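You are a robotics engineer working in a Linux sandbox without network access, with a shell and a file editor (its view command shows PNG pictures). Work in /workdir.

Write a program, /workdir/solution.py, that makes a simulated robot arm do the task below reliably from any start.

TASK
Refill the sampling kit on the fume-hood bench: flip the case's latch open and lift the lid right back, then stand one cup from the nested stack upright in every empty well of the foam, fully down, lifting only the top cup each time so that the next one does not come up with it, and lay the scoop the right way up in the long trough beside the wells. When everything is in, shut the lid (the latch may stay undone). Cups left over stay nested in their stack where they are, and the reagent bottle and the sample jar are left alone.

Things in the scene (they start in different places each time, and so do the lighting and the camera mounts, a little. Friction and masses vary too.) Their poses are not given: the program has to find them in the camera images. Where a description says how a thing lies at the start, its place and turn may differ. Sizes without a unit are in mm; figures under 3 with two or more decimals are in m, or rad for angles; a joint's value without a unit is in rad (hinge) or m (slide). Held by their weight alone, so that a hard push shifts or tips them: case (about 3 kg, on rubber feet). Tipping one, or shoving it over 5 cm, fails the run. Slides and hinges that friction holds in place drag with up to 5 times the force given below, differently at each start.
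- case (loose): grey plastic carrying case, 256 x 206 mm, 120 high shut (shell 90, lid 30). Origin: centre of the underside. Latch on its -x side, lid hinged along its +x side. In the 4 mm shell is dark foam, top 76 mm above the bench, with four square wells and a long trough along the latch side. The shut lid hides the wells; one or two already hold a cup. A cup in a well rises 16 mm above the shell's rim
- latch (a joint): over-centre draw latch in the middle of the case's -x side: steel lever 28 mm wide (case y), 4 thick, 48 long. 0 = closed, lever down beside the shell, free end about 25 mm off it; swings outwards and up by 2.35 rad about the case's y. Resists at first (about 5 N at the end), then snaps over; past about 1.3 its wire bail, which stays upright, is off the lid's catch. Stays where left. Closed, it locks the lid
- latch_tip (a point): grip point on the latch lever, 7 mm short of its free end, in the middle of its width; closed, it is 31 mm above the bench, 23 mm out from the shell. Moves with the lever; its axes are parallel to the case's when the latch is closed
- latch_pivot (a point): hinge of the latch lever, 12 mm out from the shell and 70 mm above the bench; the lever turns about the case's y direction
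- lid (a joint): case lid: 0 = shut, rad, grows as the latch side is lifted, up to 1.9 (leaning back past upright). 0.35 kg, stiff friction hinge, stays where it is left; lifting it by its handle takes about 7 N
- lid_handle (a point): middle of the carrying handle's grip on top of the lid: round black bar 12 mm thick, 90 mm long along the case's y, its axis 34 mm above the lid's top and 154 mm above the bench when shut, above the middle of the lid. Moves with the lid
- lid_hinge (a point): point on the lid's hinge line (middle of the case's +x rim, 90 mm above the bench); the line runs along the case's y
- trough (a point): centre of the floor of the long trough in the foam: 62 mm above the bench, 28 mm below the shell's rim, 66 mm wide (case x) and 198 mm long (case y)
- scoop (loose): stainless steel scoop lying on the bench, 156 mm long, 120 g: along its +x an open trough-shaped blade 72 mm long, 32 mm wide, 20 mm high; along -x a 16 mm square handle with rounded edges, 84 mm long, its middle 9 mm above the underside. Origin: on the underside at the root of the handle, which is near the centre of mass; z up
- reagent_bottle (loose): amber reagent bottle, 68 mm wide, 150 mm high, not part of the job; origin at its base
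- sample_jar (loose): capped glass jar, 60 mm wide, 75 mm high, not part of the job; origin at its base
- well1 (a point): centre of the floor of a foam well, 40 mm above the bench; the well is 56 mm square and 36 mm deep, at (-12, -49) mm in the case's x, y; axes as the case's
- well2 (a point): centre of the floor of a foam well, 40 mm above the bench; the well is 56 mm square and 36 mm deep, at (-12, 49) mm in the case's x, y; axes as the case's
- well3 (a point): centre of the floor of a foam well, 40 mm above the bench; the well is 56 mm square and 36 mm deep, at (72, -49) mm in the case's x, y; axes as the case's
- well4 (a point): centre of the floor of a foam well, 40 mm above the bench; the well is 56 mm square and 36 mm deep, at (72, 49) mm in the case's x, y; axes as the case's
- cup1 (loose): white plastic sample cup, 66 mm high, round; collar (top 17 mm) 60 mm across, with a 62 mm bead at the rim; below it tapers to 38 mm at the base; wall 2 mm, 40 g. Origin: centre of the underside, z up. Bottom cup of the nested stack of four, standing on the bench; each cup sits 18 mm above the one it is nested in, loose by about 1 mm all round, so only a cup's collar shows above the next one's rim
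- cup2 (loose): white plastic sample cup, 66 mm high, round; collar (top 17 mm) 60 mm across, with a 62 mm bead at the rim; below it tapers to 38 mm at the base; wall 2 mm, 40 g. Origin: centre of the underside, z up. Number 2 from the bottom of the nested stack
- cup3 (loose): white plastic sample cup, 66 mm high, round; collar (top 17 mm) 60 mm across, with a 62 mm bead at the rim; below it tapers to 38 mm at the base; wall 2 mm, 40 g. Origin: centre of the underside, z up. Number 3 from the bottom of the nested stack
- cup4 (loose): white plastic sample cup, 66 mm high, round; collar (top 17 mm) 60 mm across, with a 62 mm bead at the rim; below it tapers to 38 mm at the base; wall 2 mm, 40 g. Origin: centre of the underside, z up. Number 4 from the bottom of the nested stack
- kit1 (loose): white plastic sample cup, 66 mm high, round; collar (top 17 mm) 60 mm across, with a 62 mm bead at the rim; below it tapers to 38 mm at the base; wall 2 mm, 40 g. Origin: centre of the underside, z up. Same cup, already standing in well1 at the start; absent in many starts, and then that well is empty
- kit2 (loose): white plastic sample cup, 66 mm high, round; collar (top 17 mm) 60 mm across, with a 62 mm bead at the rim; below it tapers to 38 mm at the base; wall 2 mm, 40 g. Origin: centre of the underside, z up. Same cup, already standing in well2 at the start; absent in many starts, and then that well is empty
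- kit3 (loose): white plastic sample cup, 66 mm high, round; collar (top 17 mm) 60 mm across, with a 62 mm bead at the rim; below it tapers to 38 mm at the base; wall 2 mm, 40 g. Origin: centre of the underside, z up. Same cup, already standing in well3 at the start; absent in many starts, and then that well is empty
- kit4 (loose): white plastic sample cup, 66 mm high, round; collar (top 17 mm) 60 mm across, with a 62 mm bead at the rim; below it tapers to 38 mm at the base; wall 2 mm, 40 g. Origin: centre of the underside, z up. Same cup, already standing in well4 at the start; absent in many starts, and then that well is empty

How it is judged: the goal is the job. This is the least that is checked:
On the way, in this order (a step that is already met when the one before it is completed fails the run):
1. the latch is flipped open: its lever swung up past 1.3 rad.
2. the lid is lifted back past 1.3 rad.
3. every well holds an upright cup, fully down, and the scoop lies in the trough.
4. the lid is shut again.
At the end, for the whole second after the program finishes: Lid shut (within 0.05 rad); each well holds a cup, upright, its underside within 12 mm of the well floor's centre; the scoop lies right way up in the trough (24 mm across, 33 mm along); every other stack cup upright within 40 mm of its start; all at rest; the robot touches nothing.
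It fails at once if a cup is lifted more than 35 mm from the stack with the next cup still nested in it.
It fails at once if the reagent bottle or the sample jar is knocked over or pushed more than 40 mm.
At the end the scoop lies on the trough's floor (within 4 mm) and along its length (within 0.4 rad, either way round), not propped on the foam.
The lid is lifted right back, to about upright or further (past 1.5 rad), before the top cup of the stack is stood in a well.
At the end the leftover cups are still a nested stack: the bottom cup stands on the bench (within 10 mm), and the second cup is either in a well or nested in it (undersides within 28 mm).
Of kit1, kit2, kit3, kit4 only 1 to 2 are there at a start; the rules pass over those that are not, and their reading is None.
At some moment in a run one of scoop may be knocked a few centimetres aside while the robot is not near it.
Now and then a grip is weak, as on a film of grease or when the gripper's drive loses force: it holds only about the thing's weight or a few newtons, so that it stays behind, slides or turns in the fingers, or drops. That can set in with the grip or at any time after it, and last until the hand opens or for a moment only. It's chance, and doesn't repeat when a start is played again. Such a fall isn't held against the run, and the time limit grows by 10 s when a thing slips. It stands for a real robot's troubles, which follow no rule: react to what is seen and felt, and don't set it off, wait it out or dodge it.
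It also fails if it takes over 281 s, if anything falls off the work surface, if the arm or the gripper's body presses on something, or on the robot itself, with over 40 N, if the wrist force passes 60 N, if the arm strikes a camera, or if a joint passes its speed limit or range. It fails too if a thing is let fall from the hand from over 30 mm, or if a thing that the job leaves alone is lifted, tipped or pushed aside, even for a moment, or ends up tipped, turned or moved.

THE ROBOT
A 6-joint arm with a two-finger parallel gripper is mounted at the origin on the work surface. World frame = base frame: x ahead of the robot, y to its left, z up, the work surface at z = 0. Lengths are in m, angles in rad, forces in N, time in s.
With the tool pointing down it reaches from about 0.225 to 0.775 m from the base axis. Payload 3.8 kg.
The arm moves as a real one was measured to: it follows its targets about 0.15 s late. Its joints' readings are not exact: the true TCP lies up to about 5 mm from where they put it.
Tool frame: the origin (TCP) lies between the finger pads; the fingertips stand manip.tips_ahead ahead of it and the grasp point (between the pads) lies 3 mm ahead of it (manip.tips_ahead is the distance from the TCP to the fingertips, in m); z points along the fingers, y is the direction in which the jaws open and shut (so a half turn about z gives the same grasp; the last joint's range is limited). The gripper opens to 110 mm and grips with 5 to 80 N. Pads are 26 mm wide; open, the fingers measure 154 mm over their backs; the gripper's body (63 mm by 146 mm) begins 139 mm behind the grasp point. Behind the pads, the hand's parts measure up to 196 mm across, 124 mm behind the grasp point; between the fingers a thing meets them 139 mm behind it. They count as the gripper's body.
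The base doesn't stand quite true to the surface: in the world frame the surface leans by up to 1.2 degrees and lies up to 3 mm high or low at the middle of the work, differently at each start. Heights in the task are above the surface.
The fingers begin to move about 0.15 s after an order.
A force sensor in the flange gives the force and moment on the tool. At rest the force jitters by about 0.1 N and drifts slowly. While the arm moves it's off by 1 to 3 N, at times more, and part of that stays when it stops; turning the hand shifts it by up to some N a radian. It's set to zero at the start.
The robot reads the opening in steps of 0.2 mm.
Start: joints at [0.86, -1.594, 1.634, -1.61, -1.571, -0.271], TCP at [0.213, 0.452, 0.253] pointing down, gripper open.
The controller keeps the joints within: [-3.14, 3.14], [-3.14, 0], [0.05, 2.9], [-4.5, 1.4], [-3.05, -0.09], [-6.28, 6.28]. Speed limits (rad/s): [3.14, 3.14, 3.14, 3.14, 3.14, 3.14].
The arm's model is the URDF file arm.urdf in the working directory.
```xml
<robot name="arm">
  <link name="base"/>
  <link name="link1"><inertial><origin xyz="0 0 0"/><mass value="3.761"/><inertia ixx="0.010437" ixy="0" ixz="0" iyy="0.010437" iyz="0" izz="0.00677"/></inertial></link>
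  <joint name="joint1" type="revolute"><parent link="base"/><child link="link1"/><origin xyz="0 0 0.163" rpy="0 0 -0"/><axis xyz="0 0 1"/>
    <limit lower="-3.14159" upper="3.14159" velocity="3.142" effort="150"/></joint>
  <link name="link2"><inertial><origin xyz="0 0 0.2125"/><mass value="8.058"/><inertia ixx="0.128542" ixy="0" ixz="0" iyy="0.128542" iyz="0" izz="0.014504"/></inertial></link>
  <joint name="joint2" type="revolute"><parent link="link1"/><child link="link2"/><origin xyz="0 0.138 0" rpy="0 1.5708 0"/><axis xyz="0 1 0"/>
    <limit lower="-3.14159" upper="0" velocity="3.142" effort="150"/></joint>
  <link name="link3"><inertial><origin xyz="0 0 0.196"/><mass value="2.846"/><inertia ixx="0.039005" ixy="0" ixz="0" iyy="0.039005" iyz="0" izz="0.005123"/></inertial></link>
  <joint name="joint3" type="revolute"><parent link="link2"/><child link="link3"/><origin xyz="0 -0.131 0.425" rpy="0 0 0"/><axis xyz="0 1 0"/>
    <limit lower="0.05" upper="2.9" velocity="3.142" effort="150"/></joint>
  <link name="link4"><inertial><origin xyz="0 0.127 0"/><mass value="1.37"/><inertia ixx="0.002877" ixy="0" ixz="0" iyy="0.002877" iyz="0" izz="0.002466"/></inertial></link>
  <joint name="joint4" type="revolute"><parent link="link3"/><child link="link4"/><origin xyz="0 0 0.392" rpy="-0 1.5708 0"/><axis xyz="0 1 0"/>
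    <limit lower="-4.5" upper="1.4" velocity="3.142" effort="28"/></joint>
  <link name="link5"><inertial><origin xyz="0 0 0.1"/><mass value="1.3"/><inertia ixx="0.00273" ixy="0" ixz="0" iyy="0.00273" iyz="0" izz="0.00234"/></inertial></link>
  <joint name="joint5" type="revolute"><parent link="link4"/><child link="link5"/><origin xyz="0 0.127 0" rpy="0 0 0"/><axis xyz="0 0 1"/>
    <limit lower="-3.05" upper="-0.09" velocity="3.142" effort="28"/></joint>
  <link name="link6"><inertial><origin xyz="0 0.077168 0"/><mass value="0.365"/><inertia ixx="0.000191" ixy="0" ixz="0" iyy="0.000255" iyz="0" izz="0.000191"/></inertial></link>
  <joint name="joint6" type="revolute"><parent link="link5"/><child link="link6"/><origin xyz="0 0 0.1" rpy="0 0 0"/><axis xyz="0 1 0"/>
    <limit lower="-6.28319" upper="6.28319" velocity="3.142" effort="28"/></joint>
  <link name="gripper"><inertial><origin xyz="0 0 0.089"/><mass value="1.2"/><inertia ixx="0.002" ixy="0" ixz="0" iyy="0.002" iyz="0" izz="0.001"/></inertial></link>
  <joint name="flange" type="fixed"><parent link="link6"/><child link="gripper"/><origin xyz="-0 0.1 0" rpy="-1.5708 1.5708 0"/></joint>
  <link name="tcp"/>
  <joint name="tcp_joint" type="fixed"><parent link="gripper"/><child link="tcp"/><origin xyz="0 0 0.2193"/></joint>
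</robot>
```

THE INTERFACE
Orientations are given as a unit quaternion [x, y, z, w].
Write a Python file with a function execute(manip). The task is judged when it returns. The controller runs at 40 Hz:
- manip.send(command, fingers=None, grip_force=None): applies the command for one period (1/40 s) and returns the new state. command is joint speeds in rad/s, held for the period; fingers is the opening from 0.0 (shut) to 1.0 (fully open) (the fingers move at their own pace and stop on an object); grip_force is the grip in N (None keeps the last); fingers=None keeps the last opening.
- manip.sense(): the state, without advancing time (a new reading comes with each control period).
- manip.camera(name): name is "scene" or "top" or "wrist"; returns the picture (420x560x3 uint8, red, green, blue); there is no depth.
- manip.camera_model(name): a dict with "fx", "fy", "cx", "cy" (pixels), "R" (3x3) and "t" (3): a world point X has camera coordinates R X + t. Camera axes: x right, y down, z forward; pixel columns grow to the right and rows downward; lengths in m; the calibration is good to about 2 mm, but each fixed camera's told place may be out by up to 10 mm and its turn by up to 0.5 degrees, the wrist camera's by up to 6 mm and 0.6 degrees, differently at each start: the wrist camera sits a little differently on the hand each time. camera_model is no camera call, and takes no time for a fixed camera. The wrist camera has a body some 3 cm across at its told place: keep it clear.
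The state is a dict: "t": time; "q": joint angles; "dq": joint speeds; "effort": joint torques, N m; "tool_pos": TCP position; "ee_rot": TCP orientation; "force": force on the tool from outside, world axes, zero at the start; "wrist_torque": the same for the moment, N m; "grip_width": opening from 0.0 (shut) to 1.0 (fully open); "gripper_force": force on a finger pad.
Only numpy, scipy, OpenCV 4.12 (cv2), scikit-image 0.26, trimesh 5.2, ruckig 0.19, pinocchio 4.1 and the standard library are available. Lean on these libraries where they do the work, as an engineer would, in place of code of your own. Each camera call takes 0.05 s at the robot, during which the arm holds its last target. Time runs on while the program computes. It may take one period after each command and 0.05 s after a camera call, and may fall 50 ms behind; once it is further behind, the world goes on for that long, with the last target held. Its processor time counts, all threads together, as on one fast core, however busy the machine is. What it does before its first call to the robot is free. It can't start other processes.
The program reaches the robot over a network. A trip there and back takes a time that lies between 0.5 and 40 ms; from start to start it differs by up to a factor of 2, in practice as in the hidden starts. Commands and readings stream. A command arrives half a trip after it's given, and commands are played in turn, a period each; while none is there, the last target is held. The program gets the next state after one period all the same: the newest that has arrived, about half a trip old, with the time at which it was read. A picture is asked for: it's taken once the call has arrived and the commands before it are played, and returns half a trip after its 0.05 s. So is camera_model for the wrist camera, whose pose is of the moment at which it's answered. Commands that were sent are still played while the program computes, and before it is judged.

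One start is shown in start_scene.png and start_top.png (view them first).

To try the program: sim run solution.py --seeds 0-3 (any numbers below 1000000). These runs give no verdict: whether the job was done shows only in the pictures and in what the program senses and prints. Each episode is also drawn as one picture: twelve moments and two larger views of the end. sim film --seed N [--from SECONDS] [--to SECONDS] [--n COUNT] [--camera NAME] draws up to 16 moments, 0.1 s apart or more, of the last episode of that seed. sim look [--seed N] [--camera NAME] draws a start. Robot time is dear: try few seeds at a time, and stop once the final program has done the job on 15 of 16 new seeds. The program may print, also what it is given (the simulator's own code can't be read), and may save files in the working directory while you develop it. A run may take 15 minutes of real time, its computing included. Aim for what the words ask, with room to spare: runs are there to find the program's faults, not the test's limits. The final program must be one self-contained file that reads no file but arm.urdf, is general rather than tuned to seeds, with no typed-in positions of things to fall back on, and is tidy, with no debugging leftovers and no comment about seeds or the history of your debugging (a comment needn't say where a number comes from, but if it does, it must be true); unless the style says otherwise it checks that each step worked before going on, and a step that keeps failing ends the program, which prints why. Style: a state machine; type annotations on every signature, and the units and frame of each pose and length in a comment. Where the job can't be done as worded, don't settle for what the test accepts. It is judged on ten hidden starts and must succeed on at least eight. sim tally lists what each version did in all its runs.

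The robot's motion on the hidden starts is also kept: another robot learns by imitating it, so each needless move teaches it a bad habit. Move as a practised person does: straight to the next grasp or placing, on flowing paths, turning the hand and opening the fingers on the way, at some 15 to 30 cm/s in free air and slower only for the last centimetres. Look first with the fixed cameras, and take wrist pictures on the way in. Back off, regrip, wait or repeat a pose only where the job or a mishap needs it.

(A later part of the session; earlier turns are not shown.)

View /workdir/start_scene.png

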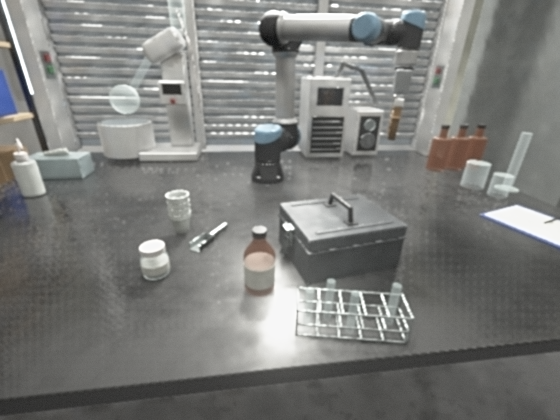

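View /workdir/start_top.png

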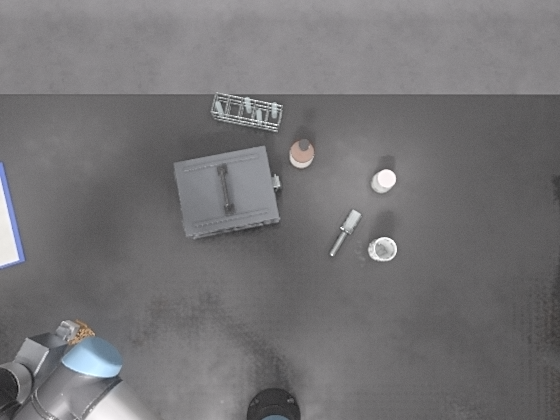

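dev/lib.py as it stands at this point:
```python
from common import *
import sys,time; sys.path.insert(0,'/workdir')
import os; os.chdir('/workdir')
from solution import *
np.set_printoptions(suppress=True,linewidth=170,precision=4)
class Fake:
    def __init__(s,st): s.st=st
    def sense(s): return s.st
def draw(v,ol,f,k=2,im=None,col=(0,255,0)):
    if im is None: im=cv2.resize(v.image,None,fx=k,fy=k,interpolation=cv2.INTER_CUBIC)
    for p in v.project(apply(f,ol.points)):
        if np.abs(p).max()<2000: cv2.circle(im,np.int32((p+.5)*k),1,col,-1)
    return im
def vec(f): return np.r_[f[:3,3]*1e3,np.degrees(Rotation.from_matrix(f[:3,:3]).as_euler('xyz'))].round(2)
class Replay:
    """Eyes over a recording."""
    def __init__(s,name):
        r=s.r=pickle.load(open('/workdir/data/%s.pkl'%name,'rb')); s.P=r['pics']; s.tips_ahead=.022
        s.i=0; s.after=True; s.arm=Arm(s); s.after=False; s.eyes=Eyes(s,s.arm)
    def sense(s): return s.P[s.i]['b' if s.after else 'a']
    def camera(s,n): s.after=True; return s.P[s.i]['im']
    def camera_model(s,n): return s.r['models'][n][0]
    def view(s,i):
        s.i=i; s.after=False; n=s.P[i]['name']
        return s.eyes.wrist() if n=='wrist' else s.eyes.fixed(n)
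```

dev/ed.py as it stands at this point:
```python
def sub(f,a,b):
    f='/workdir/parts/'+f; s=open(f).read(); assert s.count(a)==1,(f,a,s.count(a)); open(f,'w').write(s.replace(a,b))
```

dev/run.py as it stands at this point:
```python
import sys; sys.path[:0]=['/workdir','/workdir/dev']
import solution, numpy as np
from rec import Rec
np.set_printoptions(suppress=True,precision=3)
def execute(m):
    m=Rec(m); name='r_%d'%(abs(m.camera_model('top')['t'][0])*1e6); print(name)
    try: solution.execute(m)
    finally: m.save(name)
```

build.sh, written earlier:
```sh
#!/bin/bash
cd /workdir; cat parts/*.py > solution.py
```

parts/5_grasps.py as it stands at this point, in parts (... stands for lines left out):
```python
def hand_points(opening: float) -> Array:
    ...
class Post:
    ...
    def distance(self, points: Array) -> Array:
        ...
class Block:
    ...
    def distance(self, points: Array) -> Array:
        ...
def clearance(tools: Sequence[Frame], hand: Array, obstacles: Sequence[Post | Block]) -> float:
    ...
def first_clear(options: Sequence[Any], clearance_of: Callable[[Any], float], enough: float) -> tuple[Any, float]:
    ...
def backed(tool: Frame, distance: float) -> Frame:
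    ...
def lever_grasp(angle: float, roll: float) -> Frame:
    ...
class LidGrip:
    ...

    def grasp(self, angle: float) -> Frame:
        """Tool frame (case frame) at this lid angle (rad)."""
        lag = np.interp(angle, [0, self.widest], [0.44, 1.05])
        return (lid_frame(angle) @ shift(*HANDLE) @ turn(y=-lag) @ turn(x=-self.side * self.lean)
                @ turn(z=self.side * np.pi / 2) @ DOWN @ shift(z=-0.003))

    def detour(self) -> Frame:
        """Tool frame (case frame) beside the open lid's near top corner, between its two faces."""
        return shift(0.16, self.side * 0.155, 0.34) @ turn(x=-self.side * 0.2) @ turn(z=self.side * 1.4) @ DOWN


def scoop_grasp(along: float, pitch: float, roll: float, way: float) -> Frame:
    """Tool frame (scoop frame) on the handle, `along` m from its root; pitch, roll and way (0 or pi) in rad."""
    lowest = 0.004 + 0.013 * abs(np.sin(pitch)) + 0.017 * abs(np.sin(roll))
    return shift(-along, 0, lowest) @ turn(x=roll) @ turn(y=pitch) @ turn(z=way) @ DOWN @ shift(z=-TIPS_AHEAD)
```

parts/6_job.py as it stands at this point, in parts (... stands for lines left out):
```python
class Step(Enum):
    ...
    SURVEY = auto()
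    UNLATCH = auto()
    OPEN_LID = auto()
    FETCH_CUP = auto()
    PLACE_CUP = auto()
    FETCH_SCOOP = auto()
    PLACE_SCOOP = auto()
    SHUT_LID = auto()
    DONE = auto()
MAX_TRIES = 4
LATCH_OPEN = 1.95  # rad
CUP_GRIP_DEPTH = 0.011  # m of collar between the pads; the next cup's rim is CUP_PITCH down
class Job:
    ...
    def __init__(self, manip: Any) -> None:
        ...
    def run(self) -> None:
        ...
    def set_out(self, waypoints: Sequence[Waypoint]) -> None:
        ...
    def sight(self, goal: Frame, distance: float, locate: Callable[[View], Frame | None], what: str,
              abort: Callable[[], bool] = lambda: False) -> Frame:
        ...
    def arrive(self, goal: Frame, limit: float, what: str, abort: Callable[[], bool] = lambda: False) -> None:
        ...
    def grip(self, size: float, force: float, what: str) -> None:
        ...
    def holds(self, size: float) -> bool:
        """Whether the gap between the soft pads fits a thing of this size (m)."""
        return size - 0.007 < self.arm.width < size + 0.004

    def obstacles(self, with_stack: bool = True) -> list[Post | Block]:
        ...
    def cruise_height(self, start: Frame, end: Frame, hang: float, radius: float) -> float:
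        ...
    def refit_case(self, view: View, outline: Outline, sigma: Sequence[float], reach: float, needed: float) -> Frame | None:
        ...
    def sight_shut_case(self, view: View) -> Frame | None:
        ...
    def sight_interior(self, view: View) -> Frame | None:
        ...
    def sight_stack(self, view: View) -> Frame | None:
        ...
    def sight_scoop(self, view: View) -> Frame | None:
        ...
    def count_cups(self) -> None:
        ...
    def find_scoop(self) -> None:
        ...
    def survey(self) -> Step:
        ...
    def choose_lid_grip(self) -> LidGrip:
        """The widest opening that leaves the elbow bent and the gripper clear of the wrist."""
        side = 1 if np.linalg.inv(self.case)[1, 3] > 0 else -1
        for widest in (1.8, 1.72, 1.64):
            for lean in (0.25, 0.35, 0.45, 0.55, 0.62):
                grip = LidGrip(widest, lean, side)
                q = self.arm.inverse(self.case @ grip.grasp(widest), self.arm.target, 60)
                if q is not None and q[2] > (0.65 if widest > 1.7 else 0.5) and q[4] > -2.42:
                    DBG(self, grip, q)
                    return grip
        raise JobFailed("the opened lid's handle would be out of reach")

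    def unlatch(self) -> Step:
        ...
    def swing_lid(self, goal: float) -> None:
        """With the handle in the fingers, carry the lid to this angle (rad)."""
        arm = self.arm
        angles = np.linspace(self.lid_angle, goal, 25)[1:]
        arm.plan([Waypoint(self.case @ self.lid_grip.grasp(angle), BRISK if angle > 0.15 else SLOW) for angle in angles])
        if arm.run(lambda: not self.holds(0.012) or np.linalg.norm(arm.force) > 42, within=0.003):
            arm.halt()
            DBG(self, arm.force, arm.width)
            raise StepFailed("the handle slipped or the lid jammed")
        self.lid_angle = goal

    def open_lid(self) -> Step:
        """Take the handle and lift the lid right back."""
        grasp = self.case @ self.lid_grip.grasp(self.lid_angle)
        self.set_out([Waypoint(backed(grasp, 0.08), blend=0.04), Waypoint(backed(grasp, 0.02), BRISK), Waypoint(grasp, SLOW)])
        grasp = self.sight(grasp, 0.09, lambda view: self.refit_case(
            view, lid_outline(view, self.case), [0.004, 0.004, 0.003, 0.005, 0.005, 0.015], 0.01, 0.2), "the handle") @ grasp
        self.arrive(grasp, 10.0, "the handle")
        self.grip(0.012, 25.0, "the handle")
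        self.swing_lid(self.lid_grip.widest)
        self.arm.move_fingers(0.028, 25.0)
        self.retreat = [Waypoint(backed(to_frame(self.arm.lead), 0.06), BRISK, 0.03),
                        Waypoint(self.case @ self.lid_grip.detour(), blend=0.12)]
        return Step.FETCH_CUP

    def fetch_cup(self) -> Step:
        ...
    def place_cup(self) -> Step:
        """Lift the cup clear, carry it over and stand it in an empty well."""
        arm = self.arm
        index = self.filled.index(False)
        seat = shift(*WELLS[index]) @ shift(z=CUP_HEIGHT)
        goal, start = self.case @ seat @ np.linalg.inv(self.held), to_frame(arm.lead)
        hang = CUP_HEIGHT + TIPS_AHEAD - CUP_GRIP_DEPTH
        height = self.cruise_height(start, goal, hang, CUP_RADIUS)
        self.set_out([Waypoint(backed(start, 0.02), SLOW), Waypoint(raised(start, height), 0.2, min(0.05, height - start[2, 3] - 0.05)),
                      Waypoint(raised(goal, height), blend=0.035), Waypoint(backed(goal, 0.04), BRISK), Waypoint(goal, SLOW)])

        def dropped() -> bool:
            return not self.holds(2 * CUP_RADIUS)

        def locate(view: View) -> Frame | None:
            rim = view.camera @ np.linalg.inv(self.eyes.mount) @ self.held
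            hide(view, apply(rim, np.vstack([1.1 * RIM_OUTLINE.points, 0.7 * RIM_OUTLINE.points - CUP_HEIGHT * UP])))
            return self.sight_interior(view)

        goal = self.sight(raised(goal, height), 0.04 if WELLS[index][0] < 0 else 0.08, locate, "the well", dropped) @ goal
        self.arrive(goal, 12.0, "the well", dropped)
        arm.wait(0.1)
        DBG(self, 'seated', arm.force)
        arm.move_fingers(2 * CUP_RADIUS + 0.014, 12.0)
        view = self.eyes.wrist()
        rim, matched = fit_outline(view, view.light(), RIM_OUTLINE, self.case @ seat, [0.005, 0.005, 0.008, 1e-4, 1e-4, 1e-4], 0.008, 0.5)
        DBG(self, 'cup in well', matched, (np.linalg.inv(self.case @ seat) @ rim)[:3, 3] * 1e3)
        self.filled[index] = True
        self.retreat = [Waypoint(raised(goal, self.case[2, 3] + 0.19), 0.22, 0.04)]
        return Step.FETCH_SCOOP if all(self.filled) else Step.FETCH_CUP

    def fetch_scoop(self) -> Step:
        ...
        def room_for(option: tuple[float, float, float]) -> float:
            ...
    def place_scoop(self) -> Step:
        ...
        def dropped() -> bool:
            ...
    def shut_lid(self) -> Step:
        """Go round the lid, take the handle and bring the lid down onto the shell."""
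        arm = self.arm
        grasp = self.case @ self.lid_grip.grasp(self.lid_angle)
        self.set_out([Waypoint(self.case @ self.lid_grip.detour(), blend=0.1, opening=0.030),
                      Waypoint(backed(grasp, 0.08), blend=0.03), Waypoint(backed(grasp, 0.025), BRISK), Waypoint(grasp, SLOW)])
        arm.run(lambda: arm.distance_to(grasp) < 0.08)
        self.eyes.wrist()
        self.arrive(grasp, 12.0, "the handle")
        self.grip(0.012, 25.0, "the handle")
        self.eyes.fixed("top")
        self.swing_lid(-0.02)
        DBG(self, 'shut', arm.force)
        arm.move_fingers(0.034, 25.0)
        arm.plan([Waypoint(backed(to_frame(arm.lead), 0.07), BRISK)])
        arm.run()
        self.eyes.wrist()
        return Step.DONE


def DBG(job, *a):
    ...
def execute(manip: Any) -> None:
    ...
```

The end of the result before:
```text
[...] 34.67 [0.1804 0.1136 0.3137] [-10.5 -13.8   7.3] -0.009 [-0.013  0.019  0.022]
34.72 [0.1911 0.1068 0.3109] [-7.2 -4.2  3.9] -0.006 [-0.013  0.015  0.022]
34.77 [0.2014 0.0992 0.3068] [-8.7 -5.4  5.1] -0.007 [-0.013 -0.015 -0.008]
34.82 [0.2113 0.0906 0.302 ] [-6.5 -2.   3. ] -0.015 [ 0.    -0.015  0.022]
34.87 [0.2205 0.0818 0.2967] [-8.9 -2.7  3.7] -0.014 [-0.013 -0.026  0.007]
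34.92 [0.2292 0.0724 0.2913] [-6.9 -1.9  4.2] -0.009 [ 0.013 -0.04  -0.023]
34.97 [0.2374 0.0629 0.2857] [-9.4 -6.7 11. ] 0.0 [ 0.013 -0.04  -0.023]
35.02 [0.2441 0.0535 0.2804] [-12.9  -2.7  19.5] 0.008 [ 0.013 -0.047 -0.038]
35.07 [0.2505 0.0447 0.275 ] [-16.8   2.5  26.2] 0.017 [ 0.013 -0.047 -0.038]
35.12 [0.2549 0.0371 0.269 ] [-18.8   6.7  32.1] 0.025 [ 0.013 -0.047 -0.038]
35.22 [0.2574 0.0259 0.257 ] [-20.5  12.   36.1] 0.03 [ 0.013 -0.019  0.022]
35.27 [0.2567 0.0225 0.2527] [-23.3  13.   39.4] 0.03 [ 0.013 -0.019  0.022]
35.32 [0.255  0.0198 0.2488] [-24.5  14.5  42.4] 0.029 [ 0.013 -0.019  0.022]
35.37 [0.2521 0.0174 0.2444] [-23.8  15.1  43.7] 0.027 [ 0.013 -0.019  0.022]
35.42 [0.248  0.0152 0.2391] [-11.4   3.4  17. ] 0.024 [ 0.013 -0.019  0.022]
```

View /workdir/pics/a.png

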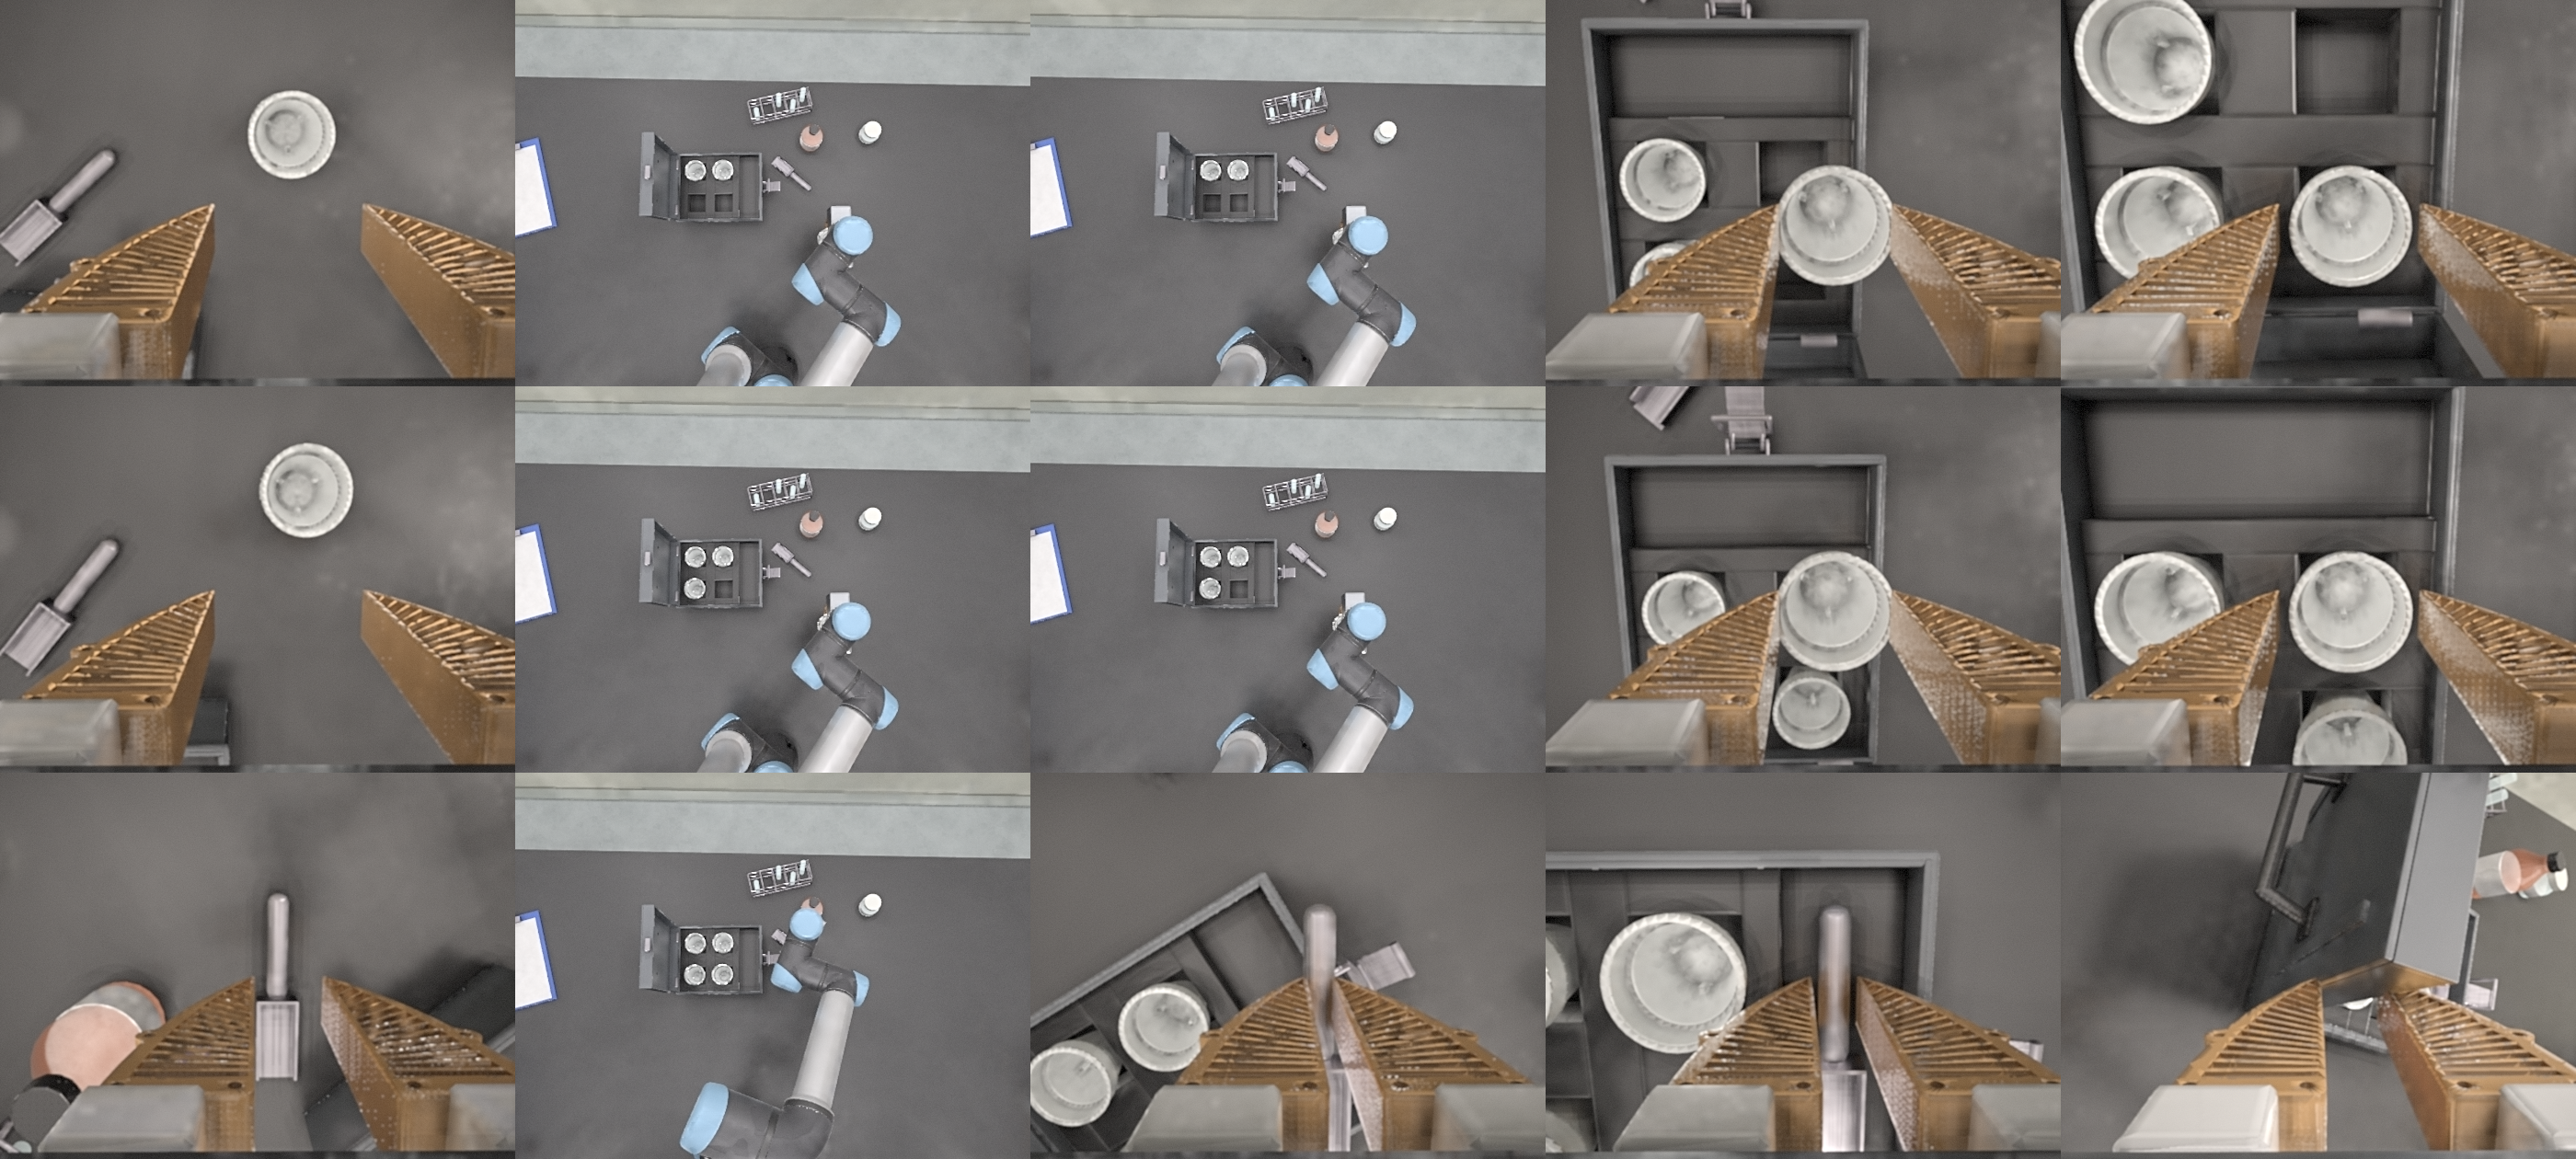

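```bash
cd /workdir/dev; cat > t10.py <<'E'
from lib import *
class Kin:
    def __init__(s,q): s.q=q.copy(); s.tg=q.copy(); s.buf=[q.copy()]*3; s.t=0; s.Q=[]
    def sense(s): return dict(q=s.q,t=s.t,force=np.zeros(3),grip_width=.27)
    def send(s,c,f,g):
        s.tg=s.tg+c/40; s.buf=s.buf[1:]+[s.tg]; s.q=s.q+(s.buf[0]-s.q)*.25; s.t+=.025; s.Q.append(s.q); return s.sense()
a0=Arm(Fake(load()[0]['s']))
def seg(A,B): return np.linspace(A,B,15)
def det(g,A,B):
    return [shift(*A)@turn(y=.45)@turn(x=-g.lean)@turn(z=np.pi/2)@DOWN, shift(*B)@turn(y=.15)@turn(x=-.15)@turn(z=1.4)@DOWN]
def test(A,B,b0=.055):
  for cx,cy,yaw,w,le in [(.585,.268,1.35,1.64,.62),(.414,.253,1.75,1.8,.25),(.56,.17,1.6,1.8,.25),(.651,.108,1.4,1.8,.45),(.42,.05,1.75,1.8,.25),(.547,.317,1.45,1.72,.62),(.6,.19,1.4,1.64,.3)]:
    c=shift(cx,cy)@turn(z=yaw); g=LidGrip(w,le,1); G=c@g.grasp(w); lid=Block(c@lid_frame(w)@shift(z=.105),(.132,.107,.015)); D=[c@x for x in det(g,A,B)]
    out=[]
    for mode in ((.68,-.16),(.36,-.25),0):
        if mode: s=G; W=[Waypoint(backed(G,b0),BRISK,.025),Waypoint(D[0],blend=.07),Waypoint(D[1],blend=.1),Waypoint(shift(*mode,.22)@turn(z=yaw)@DOWN)]
        else:
            s=c@shift(-.09,0,.09)@turn(z=np.pi/2)@DOWN; W=[Waypoint(raised(s,.2),.22,.05),Waypoint(D[1],blend=.1),Waypoint(D[0],blend=.07),Waypoint(backed(G,b0),.2,.025),Waypoint(backed(G,.02),BRISK),Waypoint(G,SLOW)]
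        k=Kin(a0.inverse(s,np.array([0.3,-1.2,1.4,-1.7,-1.57,0.3]),100)); a=Arm(k); a.plan(W); a.run()
        m=[];m2=[];far=[];bar=[]
        for q in k.Q:
            T=a.forward(q); J=[a.data.oMi[i].translation.copy() for i in range(7)]; P=apply(T,hand_points(.03)); d=lid.distance(P).min()
            dist=np.linalg.norm((T-G)[:3,3]); loc=apply(np.linalg.inv(T),apply(c@lid_frame(w),HANDLE+np.linspace(-.05,.05,21)[:,None]*[0,1,0]))
            inside=(loc[:,2]<.028)&(np.abs(loc[:,0])<.019)
            if inside.any() and dist<.1: bar.append(np.abs(loc[inside,1]).max())
            if dist>.04: m.append(d)
            m2.append(lid.distance(np.vstack([seg(J[3],J[4]),seg(J[4],J[5]),seg(J[5],J[6])])).min()-.055)
        Q=np.array(k.Q); out.append('hand %2d arm %3d bar %.1f t %.1f q5 %.2f q3 %.2f |'%(min(m)*1e3,min(m2)*1e3,max(bar)*1e3,k.t,Q[:,4].min(),Q[:,2].min()))
    print(*out)
test((.275,.15,.27),(.13,.20,.29)); print(); test((.285,.16,.28),(.12,.20,.29),.065)
E
python3 t10.py
```

```text
hand 24 arm  43 bar 1.3 t 4.1 q5 -2.40 q3 0.67 | hand 24 arm  43 bar 1.3 t 4.2 q5 -2.40 q3 0.67 | hand 22 arm  44 bar 0.9 t 3.4 q5 -2.40 q3 0.67 |
hand 25 arm  87 bar 0.1 t 4.3 q5 -2.25 q3 1.04 | hand 25 arm  87 bar 0.1 t 4.0 q5 -2.25 q3 1.04 | hand 25 arm  87 bar 0.1 t 3.5 q5 -2.25 q3 1.02 |
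hand 24 arm  75 bar 0.1 t 3.8 q5 -2.30 q3 0.87 | hand 24 arm  75 bar 0.1 t 3.8 q5 -2.30 q3 0.87 | hand 25 arm  76 bar 0.1 t 3.5 q5 -2.30 q3 0.86 |
hand 24 arm  46 bar 0.1 t 3.5 q5 -2.41 q3 0.80 | hand 24 arm  46 bar 0.1 t 3.7 q5 -2.41 q3 0.80 | hand 24 arm  47 bar 0.1 t 3.5 q5 -2.41 q3 0.79 |
hand 24 arm  74 bar 0.2 t 3.8 q5 -2.32 q3 1.11 | hand 24 arm  74 bar 0.2 t 3.3 q5 -2.32 q3 1.70 | hand 25 arm  75 bar 0.1 t 3.5 q5 -2.32 q3 1.69 |
hand 23 arm  40 bar 0.8 t 4.2 q5 -2.44 q3 0.61 | hand 23 arm  40 bar 0.8 t 4.3 q5 -2.44 q3 0.61 | hand 22 arm  40 bar 0.6 t 3.5 q5 -2.44 q3 0.60 |
hand 25 arm  80 bar 0.7 t 3.8 q5 -2.19 q3 0.46 | hand 27 arm  80 bar 0.7 t 4.0 q5 -2.19 q3 0.46 | hand 23 arm  81 bar 0.6 t 3.5 q5 -2.19 q3 0.43 |

hand 23 arm  43 bar 0.4 t 4.2 q5 -2.40 q3 0.61 | hand 23 arm  43 bar 0.4 t 4.3 q5 -2.40 q3 0.61 | hand 23 arm  44 bar 0.5 t 3.6 q5 -2.40 q3 0.61 |
hand 26 arm  87 bar 0.1 t 4.4 q5 -2.25 q3 1.00 | hand 26 arm  87 bar 0.1 t 4.1 q5 -2.25 q3 1.00 | hand 27 arm  87 bar 0.1 t 3.6 q5 -2.25 q3 0.98 |
hand 26 arm  75 bar 0.1 t 3.9 q5 -2.30 q3 0.83 | hand 26 arm  75 bar 0.1 t 3.9 q5 -2.30 q3 0.83 | hand 27 arm  76 bar 0.1 t 3.6 q5 -2.30 q3 0.81 |
hand 24 arm  46 bar 0.1 t 3.6 q5 -2.41 q3 0.76 | hand 24 arm  46 bar 0.1 t 3.8 q5 -2.41 q3 0.76 | hand 23 arm  47 bar 0.1 t 3.6 q5 -2.41 q3 0.75 |
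hand 26 arm  74 bar 0.1 t 3.9 q5 -2.32 q3 1.11 | hand 26 arm  74 bar 0.1 t 3.4 q5 -2.32 q3 1.67 | hand 27 arm  75 bar 0.1 t 3.6 q5 -2.32 q3 1.66 |
hand 22 arm  40 bar 0.3 t 4.3 q5 -2.44 q3 0.55 | hand 22 arm  40 bar 0.3 t 4.4 q5 -2.44 q3 0.55 | hand 23 arm  41 bar 0.4 t 3.6 q5 -2.44 q3 0.54 |
hand 26 arm  80 bar 0.3 t 3.9 q5 -2.19 q3 0.37 | hand 26 arm  80 bar 0.3 t 4.1 q5 -2.19 q3 0.37 | hand 26 arm  81 bar 0.5 t 3.6 q5 -2.19 q3 0.35 |
```

```bash
cd /workdir/dev; python3 - <<'E'
from ed import sub
sub('5_grasps.py','''    def detour(self) -> Frame:
        """Tool frame (case frame) beside the open lid's near top corner, between its two faces."""
        return shift(0.16, self.side * 0.155, 0.34) @ turn(x=-self.side * 0.2) @ turn(z=self.side * 1.4) @ DOWN
''','''    def detour(self) -> tuple[Frame, Frame]:
        """Tool frames (case frame) on the way round the open lid's near edge: behind the lid, and before it."""
        side = self.side
        return (shift(0.275, side * 0.15, 0.27) @ turn(y=0.45) @ turn(x=-side * self.lean) @ turn(z=side * np.pi / 2) @ DOWN,
                shift(0.13, side * 0.20, 0.29) @ turn(y=0.15) @ turn(x=-side * 0.15) @ turn(z=side * 1.4) @ DOWN)
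''')
sub('6_job.py','''        self.retreat = [Waypoint(backed(to_frame(self.arm.lead), 0.06), BRISK, 0.03),
                        Waypoint(self.case @ self.lid_grip.detour(), blend=0.12)]''','''        behind, before = self.lid_grip.detour()
        self.retreat = [Waypoint(backed(to_frame(self.arm.lead), 0.055), BRISK, 0.025),
                        Waypoint(self.case @ behind, blend=0.07), Waypoint(self.case @ before, blend=0.1)]''')
sub('6_job.py','''        self.set_out([Waypoint(self.case @ self.lid_grip.detour(), blend=0.1, opening=0.030),
                      Waypoint(backed(grasp, 0.08), blend=0.03), Waypoint(backed(grasp, 0.025), BRISK), Waypoint(grasp, SLOW)])''','''        behind, before = self.lid_grip.detour()
        self.set_out([Waypoint(self.case @ before, blend=0.1, opening=0.030), Waypoint(self.case @ behind, blend=0.07),
                      Waypoint(backed(grasp, 0.055), 0.2, 0.025), Waypoint(backed(grasp, 0.02), BRISK), Waypoint(grasp, SLOW)])''')
sub('6_job.py','''                q = self.arm.inverse(self.case @ grip.grasp(widest), self.arm.target, 60)
                if q is not None and q[2] > (0.65 if widest > 1.7 else 0.5) and q[4] > -2.42:''','''                q = self.arm.inverse(self.case @ backed(grip.grasp(widest), 0.055), self.arm.target, 60)
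                if q is not None and q[2] > (0.55 if widest > 1.7 else 0.4) and q[4] > -2.42:''')
sub('6_job.py','goal, start = self.case @ seat @ np','goal, start = self.case @ seat @ shift(z=0.0015) @ np')
sub('6_job.py','size - 0.007 <','size - 0.008 <')
sub('6_job.py','''        self.lid_angle = goal
''','''        self.lid_angle = goal
        DBG(self, 'swing', np.array([np.linalg.norm(l[2]['force'] - arm.force_zero) for l in arm.manip.log[-80::8]]).round())
''')
E
cd ..; ./build.sh; time sim run dev/run.py --seeds 0-5
```

```text
seed 0: ran (53.91 s, 0.17 s of it while the program computed)
  peaks (forces smoothed over 0.04 s; joint_speed as a share of its limit): {'wrist_N': 37.88, 'joint_speed': 0.34}
  printed:
    r_16262
      0.00 LidGrip(widest=1.64, lean=0.55, side=1) [ 0.807 -0.676  0.5   -1.225 -2.34   0.905]
      0.00 next UNLATCH
      1.75 case fit 0.34
      1.75 the case [-8.814  1.454  1.419]
      2.98 case fit 0.543
      2.98 the latch [ 0.635 -3.632 -0.403]
      4.15 grip the latch 25.635 [-1.062  0.298  0.722]
      5.70 next OPEN_LID
      7.15 case fit 0.438
      7.15 the handle [-0.071 -3.199  9.232]
      8.36 grip the handle 9.061 [-4.652 -7.852  0.341]
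     10.48 swing [ 7. 13. 13. 13. 13. 13. 11. 12. 11. 10.]
     10.78 next FETCH_CUP
     10.78 room 0.194
     14.98 rim fit 0.944 [ 0.465 -0.37   0.126]
     14.98 the stack [ 6.24 -7.41  4.51]
     16.26 grip the top cup 57.459 [0.006 0.654 0.965]
     16.26 wells [ 0.784 -0.557 -0.222 -0.1  ]
     16.26 scoop top 1.19 [0. 0. 0.] 0.0
     16.26 next PLACE_CUP
     19.54 case fit 0.444
     19.54 the well [ 4.082  3.443 -0.126]
     20.87 seated [-3.481 -0.499 10.756]
     21.14 cup in well 0.7 [-0.666  0.277  2.827]
     21.14 next FETCH_CUP
     21.14 room 0.187
     24.12 rim fit 0.933 [ 0.465 -0.37   0.109]
     24.12 the stack [ 0.775 -0.258  0.894]
     25.39 grip the top cup 57.68 [0.347 1.474 0.157]
     25.39 wells [ 0.711  0.67  -0.263 -0.184]
     25.39 scoop top 1.181 [0. 0. 0.] 0.0
     25.39 next PLACE_CUP
     28.60 case fit 0.308
     28.60 the well [-1.076 -1.112 -2.348]
     29.77 seated [-5.477  0.167 15.717]
     30.05 cup in well 0.756 [-0.418  0.967  5.488]
     30.05 next FETCH_CUP
     30.05 room 0.18
     32.78 rim fit 0.967 [ 0.466 -0.37   0.09 ]
     32.78 the stack [ 0.625 -0.235 -0.847]
     34.06 grip the top cup 57.459 [-0.862 -0.127  0.355]
     34.06 wells [ 0.678  0.635  0.674 -0.232]
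     34.06 scoop top 1.179 [0. 0. 0.] 0.0
     34.06 next PLACE_CUP
     37.33 case fit 0.289
     37.33 the well [0.846 1.523 1.901]
     38.49 seated [-2.493 -0.353  8.754]
     38.77 cup in well 0.789 [-1.18   0.354  3.407]
     38.77 next FETCH_SCOOP
     38.77 scoop grasp 0.017 0 0 3.142 0.101
     40.69 scoop fit 0.475 [ 0.546 -0.077  0.002]
     40.69 the scoop [ 8.686 -7.374  0.885]
     41.92 grip the scoop 13.702 [-0.096  0.365  0.443]
     41.92 wells [0.655 0.618 0.66  0.63 ]
     41.92 next PLACE_SCOOP
     45.10 laid [-0.296 -1.581  1.02 ]
     45.35 scoop in trough 0.534 [-1.846  1.472 10.48 ]
     45.35 next SHUT_LID
     49.10 grip the handle 7.735 [-2.777 -1.079  4.515]
     51.26 swing [ 5. 14. 15. 18. 22. 28. 34. 37. 32. 31.]
     51.26 shut [-19.772 -13.313  15.267]
     52.51 next DONE
seed 1: ran (50.02 s, 0.18 s of it while the program computed)
  peaks (forces smoothed over 0.04 s; joint_speed as a share of its limit): {'wrist_N': 46.47, 'joint_speed': 0.57}
  printed:
    r_9612
      0.00 LidGrip(widest=1.8, lean=0.25, side=1) [ 1.057 -0.964  0.965 -1.11  -2.228  0.942]
      0.00 next UNLATCH
      1.38 case fit 0.551
      1.38 the case [ 10.167 -15.316   5.43 ]
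      2.68 case fit 0.746
      2.68 the latch [-1.523  0.336  0.133]
      3.88 grip the latch 25.635 [-0.772 -0.044  1.531]
      5.41 next OPEN_LID
      6.86 case fit 0.397
      6.86 the handle [-1.691 -0.384  0.216]
      8.01 grip the handle 9.061 [ 1.536 -7.659 -1.883]
     10.33 swing [14. 16. 15. 14. 16. 18. 19. 21. 22. 22.]
     10.63 next FETCH_CUP
     10.63 room 0.063
     14.61 rim fit 0.911 [ 0.593 -0.286  0.126]
     14.61 the stack [ 3.85  -6.212  0.408]
     15.89 grip the top cup 57.901 [-0.446  1.061  0.181]
     15.89 wells [-0.242 -0.189  0.697 -0.122]
     15.89 scoop top 0.973 [0. 0. 0.] 0.0
     15.89 next PLACE_CUP
     18.79 case fit 0.34
     18.79 the well [ 2.446  3.656 -0.64 ]
     20.10 seated [-0.749  0.241  0.791]
     20.38 cup in well 0.678 [0.495 0.964 2.111]
     20.38 next FETCH_CUP
     20.38 room 0.049
     23.00 rim fit 0.889 [ 0.593 -0.287  0.109]
     23.00 the stack [ 0.151 -0.469  1.509]
     24.26 grip the top cup 57.68 [-0.123  0.455  0.059]
     24.26 wells [ 0.734 -0.183  0.687 -0.117]
     24.26 scoop top 0.98 [0. 0. 0.] 0.0
     24.26 next PLACE_CUP
     27.26 case fit 0.343
     27.26 the well [-1.316  3.169 -0.002]
     28.59 seated [-6.026 -3.001 22.748]
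     28.89 cup in well 0.711 [1.529 1.11  3.896]
     28.89 next FETCH_CUP
     28.89 room 0.043
     31.59 rim fit 0.867 [ 0.593 -0.285  0.09 ]
     31.59 the stack [-0.641  1.841 -1.   ]
     32.87 grip the top cup 56.575 [-0.32   0.419  1.381]
     32.87 wells [ 0.725  0.698  0.669 -0.147]
     32.87 scoop top 0.973 [0. 0. 0.] 0.0
     32.87 next PLACE_CUP
     35.83 case fit 0.243
     35.83 the well [-0.877  0.464 -0.762]
     37.01 seated [-6.239 -3.187 22.628]
     37.31 cup in well 0.733 [-1.543  0.295  4.072]
     37.31 next FETCH_SCOOP
     37.31 scoop grasp 0.017 0 0 0.0 0.083
     39.28 scoop fit 0.561 [ 0.566 -0.05   0.005]
     39.28 the scoop [-1.903 -4.094 -0.664]
     40.53 grip the scoop 12.376 [-0.369 -0.12   0.691]
     40.53 wells [0.692 0.681 0.647 0.644]
     40.53 next PLACE_SCOOP
     43.37 laid [-1.528 -0.49   6.802]
     43.64 scoop in trough 0.322 [0.241 0.136 2.274]
     43.64 next SHUT_LID
     47.50 grip the handle 7.514 [-1.878  0.313  6.21 ]
     48.65 [-20.742  -1.738  36.986] 0.008
    Stopped: SHUT_LID: the handle slipped or the lid jammed
seed 2: ran (28.2 s, 0.12 s of it while the program computed)
  peaks (forces smoothed over 0.04 s; joint_speed as a share of its limit): {'wrist_N': 24.96, 'joint_speed': 0.41}
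  printed:
    r_30179
      0.00 LidGrip(widest=1.8, lean=0.25, side=1) [ 0.564 -0.813  0.736 -1.141 -2.285  0.771]
      0.00 next UNLATCH
      2.30 case fit 0.484
      2.30 the case [-7.746 -5.749  3.149]
      3.52 case fit 0.714
      3.52 the latch [-1.249 -1.234  0.023]
      4.70 grip the latch 25.414 [-2.181 -0.065  2.031]
      6.25 next OPEN_LID
      7.72 case fit 0.384
      7.72 the handle [-0.854  1.19   1.245]
      8.86 grip the handle 9.061 [-0.866 -7.327 -2.348]
     11.53 swing [14. 14. 16. 16. 20. 21. 24. 26. 24. 22.]
     11.83 next FETCH_CUP
     11.83 room 0.164
     15.06 rim fit 0.844 [ 0.457 -0.307  0.122]
     15.06 the stack [ 4.073 -8.252 -1.685]
     16.33 grip the top cup 58.122 [0.227 0.477 0.139]
     16.33 wells [ 0.628 -0.128 -0.212  0.616]
     16.33 scoop top 1.187 [0. 0. 0.] 0.0
     16.33 next PLACE_CUP
     18.61 case fit 0.393
     18.61 the well [ 4.011  8.31  -1.701]
     19.97 seated [-4.902 -1.317 15.501]
     20.24 cup in well 0.689 [-0.748  0.213  3.44 ]
     20.24 next FETCH_CUP
     20.24 room 0.155
     22.24 rim fit 0.811 [ 0.457 -0.308  0.105]
     22.24 the stack [ 0.609 -0.172  1.479]
     23.52 grip the top cup 57.68 [-0.501  1.294  0.261]
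     23.52 wells [ 0.646  0.617 -0.224  0.604]
     23.52 scoop top 1.182 [0. 0. 0.] 0.0
     23.52 next PLACE_CUP
     25.82 case fit 0.229
     25.82 the well [-1.271 -3.542 -1.662]
     26.90 stop [-3.106  0.83  14.079] 0.004
    Stopped: PLACE_CUP: something is in the way at the well
seed 3: ran (41.58 s, 0.12 s of it while the program computed)
  peaks (forces smoothed over 0.04 s; joint_speed as a share of its limit): {'wrist_N': 27.78, 'joint_speed': 0.4}
  printed:
    r_11411
      0.00 LidGrip(widest=1.8, lean=0.25, side=1) [ 0.779 -0.827  0.758 -1.144 -2.283  0.78 ]
      0.00 next UNLATCH
      1.93 case fit 0.535
      1.93 the case [0.768 2.907 0.612]
      3.17 case fit 0.804
      3.17 the latch [0.687 0.083 0.218]
      4.34 grip the latch 25.635 [-3.5   -0.202  3.192]
      5.89 next OPEN_LID
      7.37 case fit 0.452
      7.37 the handle [-2.722  0.777  0.355]
      8.49 grip the handle 9.061 [-0.493 -4.08  -1.142]
     10.79 swing [13. 13. 12. 12. 14. 14. 16. 14. 13. 12.]
     11.09 next FETCH_CUP
     11.09 room 0.159
     14.17 rim fit 0.889 [ 0.414 -0.159  0.119]
     14.17 the stack [-0.454  2.368 -2.017]
     15.45 grip the top cup 57.901 [-0.132  0.539  0.763]
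     15.45 wells [ 0.672 -0.277  0.687 -0.153]
     15.45 scoop top 1.144 [0. 0. 0.] 0.0
     15.45 next PLACE_CUP
     17.63 case fit 0.346
     17.63 the well [2.931 4.142 1.912]
     18.96 seated [-0.635  0.025 -0.276]
     19.23 cup in well 0.733 [-0.607 -1.161 -0.182]
     19.23 next FETCH_CUP
     19.23 room 0.157
     21.13 rim fit 0.856 [ 0.415 -0.159  0.102]
     21.13 the stack [ 1.312 -0.242  0.891]
     22.42 grip the top cup 57.459 [0.027 0.082 0.811]
     22.42 wells [ 0.652  0.664  0.674 -0.173]
     22.42 scoop top 1.149 [0. 0. 0.] 0.0
     22.42 next PLACE_CUP
     24.57 case fit 0.254
     24.57 the well [-0.215 -0.257 -0.714]
     25.73 seated [-0.155 -1.011 -0.497]
     26.00 cup in well 0.789 [-1.462  0.14   1.446]
     26.00 next FETCH_SCOOP
     26.00 scoop grasp 0.035 0 0 0.0 0.022
     27.70 scoop fit 0.67 [ 0.63  -0.043  0.004]
     27.70 the scoop [-0.968  3.305  2.911]
     28.91 grip the scoop 13.481 [-0.446  0.421  0.834]
     28.91 wells [0.631 0.656 0.65  0.606]
     28.91 next PLACE_SCOOP
     32.53 laid [-2.737 -0.2    5.622]
     32.78 scoop in trough 0.305 [ 0.861 -0.123  0.916]
     32.78 next SHUT_LID
     36.69 grip the handle 9.061 [-1.948 -1.41   3.37 ]
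     39.00 swing [13. 15. 14. 17. 20. 23. 26. 29. 26. 25.]
     39.00 shut [-16.193 -12.701  10.563]
     40.23 next DONE
seed 4: ran (43.33 s, 0.11 s of it while the program computed)
  peaks (forces smoothed over 0.04 s; joint_speed as a share of its limit): {'wrist_N': 33.06, 'joint_speed': 0.64}
  printed:
    r_5394
      0.00 LidGrip(widest=1.8, lean=0.55, side=1) [ 0.899 -0.684  0.575 -1.062 -2.398  1.033]
      0.00 next UNLATCH
      1.59 case fit 0.479
      1.59 the case [8.277 1.392 4.572]
      2.85 case fit 0.821
      2.85 the latch [0.221 0.026 0.178]
      4.03 grip the latch 25.635 [-3.203 -0.345  2.798]
      5.58 next OPEN_LID
      7.03 case fit 0.417
      7.03 the handle [-1.828  0.658  0.942]
      8.18 grip the handle 9.061 [-4.332 -6.708 -0.418]
     10.45 swing [11. 13. 13. 13. 13. 12. 13. 11. 10. 10.]
     10.75 next FETCH_CUP
     10.75 room 0.161
     14.45 rim fit 0.844 [ 0.512 -0.234  0.129]
     14.45 the stack [  7.055 -10.592   5.037]
     15.78 grip the top cup 58.564 [-0.571  0.67   1.194]
     15.78 wells [-0.323 -0.343  0.707  0.668]
     15.78 scoop top 1.157 [0. 0. 0.] 0.0
     15.78 next PLACE_CUP
     18.44 case fit 0.363
     18.44 the well [ 2.847  2.538 -1.111]
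     19.77 seated [-3.6   -1.497 10.987]
     20.04 cup in well 0.756 [-2.47   0.864  3.302]
     20.04 next FETCH_CUP
     20.04 room 0.145
     22.43 rim fit 0.911 [ 0.512 -0.235  0.112]
     22.43 the stack [ 0.51  -0.634  1.268]
     23.70 grip the top cup 57.901 [0.649 0.783 0.147]
     23.70 wells [ 0.663 -0.381  0.686  0.643]
     23.70 scoop top 1.155 [0. 0. 0.] 0.0
     23.70 next PLACE_CUP
     26.48 case fit 0.446
     26.48 the well [0.217 1.108 1.122]
     27.78 seated [-4.289 -1.768 14.628]
     28.06 cup in well 0.722 [-2.002  1.14   3.422]
     28.06 next FETCH_SCOOP
     28.06 scoop grasp 0.017 0 0 3.142 0.09
     30.34 scoop fit 0.593 [ 0.441 -0.07   0.005]
     30.34 the scoop [ 0.843 -8.189  0.742]
     31.57 grip the scoop 13.702 [-0.219 -0.495  0.8  ]
     31.57 wells [0.646 0.682 0.669 0.618]
     31.57 next PLACE_SCOOP
     34.42 laid [-0.831 -1.477 -1.342]
     34.67 scoop in trough 0.576 [-1.255  1.176  8.022]
     34.67 next SHUT_LID
     38.43 grip the handle 9.061 [-0.036  0.401  1.861]
     40.76 swing [13. 14. 18. 23. 28. 33. 34. 30. 25. 23.]
     40.76 shut [-12.147  -9.89   10.909]
     41.98 next DONE
seed 5: ran (39.53 s, 0.07 s of it while the program computed)
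  peaks (forces smoothed over 0.04 s; joint_speed as a share of its limit): {'wrist_N': 24.78, 'joint_speed': 0.39}
  printed:
    r_9392
      0.00 LidGrip(widest=1.8, lean=0.35, side=1) [ 0.658 -0.777  0.713 -1.237 -2.348  0.728]
      0.00 next UNLATCH
      2.16 case fit 0.535
      2.16 the case [ 3.188 -3.692  3.034]
      3.39 case fit 0.804
      3.39 the latch [-0.254  0.623  0.257]
      4.57 grip the latch 25.635 [-4.023 -0.115  3.937]
      6.12 next OPEN_LID
      7.59 case fit 0.437
      7.59 the handle [-1.91   0.567  0.156]
      8.72 grip the handle 9.061 [-0.831 -3.934 -1.109]
     11.02 swing [12. 12. 11. 12. 12. 14. 12. 12. 13. 13.]
     11.32 next FETCH_CUP
     11.32 room 0.215
     14.49 rim fit 0.922 [ 0.385 -0.234  0.121]
     14.49 the stack [ 3.994 -5.083 -3.031]
     15.78 grip the top cup 57.68 [-0.27   0.819  1.029]
     15.78 wells [-0.225  0.715 -0.099 -0.1  ]
     15.78 scoop top 0.938 [0. 0. 0.] 0.0
     15.78 next PLACE_CUP
     18.31 case fit 0.518
     18.31 the well [3.135 3.056 0.39 ]
     19.63 seated [-1.694 -0.266  7.293]
     19.91 cup in well 0.7 [-0.651  0.427  2.814]
     19.91 next FETCH_CUP
     19.91 room 0.216
     22.17 rim fit 0.778 [ 0.385 -0.234  0.104]
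     22.17 the stack [ 0.705 -0.382  0.94 ]
     23.44 grip the top cup 58.343 [-0.123  1.381  1.033]
     23.44 wells [ 0.672  0.696 -0.128 -0.143]
     23.44 scoop top 1.167 [ 65.701 -17.531   0.   ] 0.7
     23.44 next PLACE_CUP
     25.98 case fit 0.228
     25.98 the well [-0.746 -0.286 -0.619]
     27.12 seated [-4.128  0.861 14.582]
     27.40 cup in well 0.611 [0.461 0.945 4.009]
     27.40 next FETCH_CUP
     27.40 room 0.212
     29.48 rim fit 0.933 [ 0.386 -0.234  0.085]
     29.48 the stack [ 0.172  0.11  -0.139]
     30.76 grip the top cup 57.459 [0.807 0.552 1.012]
     30.76 wells [ 0.633  0.657  0.688 -0.183]
     30.76 scoop top 1.166 [0. 0. 0.] 0.0
     30.76 next PLACE_CUP
     33.19 case fit 0.257
     33.19 the well [-0.155  0.565  0.736]
     34.34 seated [-5.145  1.176 17.75 ]
     34.64 cup in well 0.7 [-0.205  0.269  2.666]
     34.64 next FETCH_SCOOP
     34.64 scoop grasp 0.017 0 0 0.0 0.031
     36.50 scoop fit 0.653 [ 0.701 -0.146  0.003]
     36.50 the scoop [ 1.431  1.596 -0.434]
     37.73 grip the scoop 12.155 [0.201 0.213 0.517]
     37.73 wells [0.665 0.672 0.701 0.626]
     37.73 next PLACE_SCOOP
     38.18 stop [0. 0. 0.] 0.214
    Stopped: PLACE_SCOOP: the grip was lost at the trough
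seed 0 drawn, picture: /workdir/pics/film_34_0.png
seed 1 drawn, picture: /workdir/pics/film_34_1.png
seed 2 drawn, picture: /workdir/pics/film_34_2.png
seed 3 drawn, picture: /workdir/pics/film_34_3.png
seed 4 drawn, picture: /workdir/pics/film_34_4.png
seed 5 drawn, picture: /workdir/pics/film_34_5.png
6 run

real	4m17.609s
user	0m0.063s
sys	0m0.015s
```

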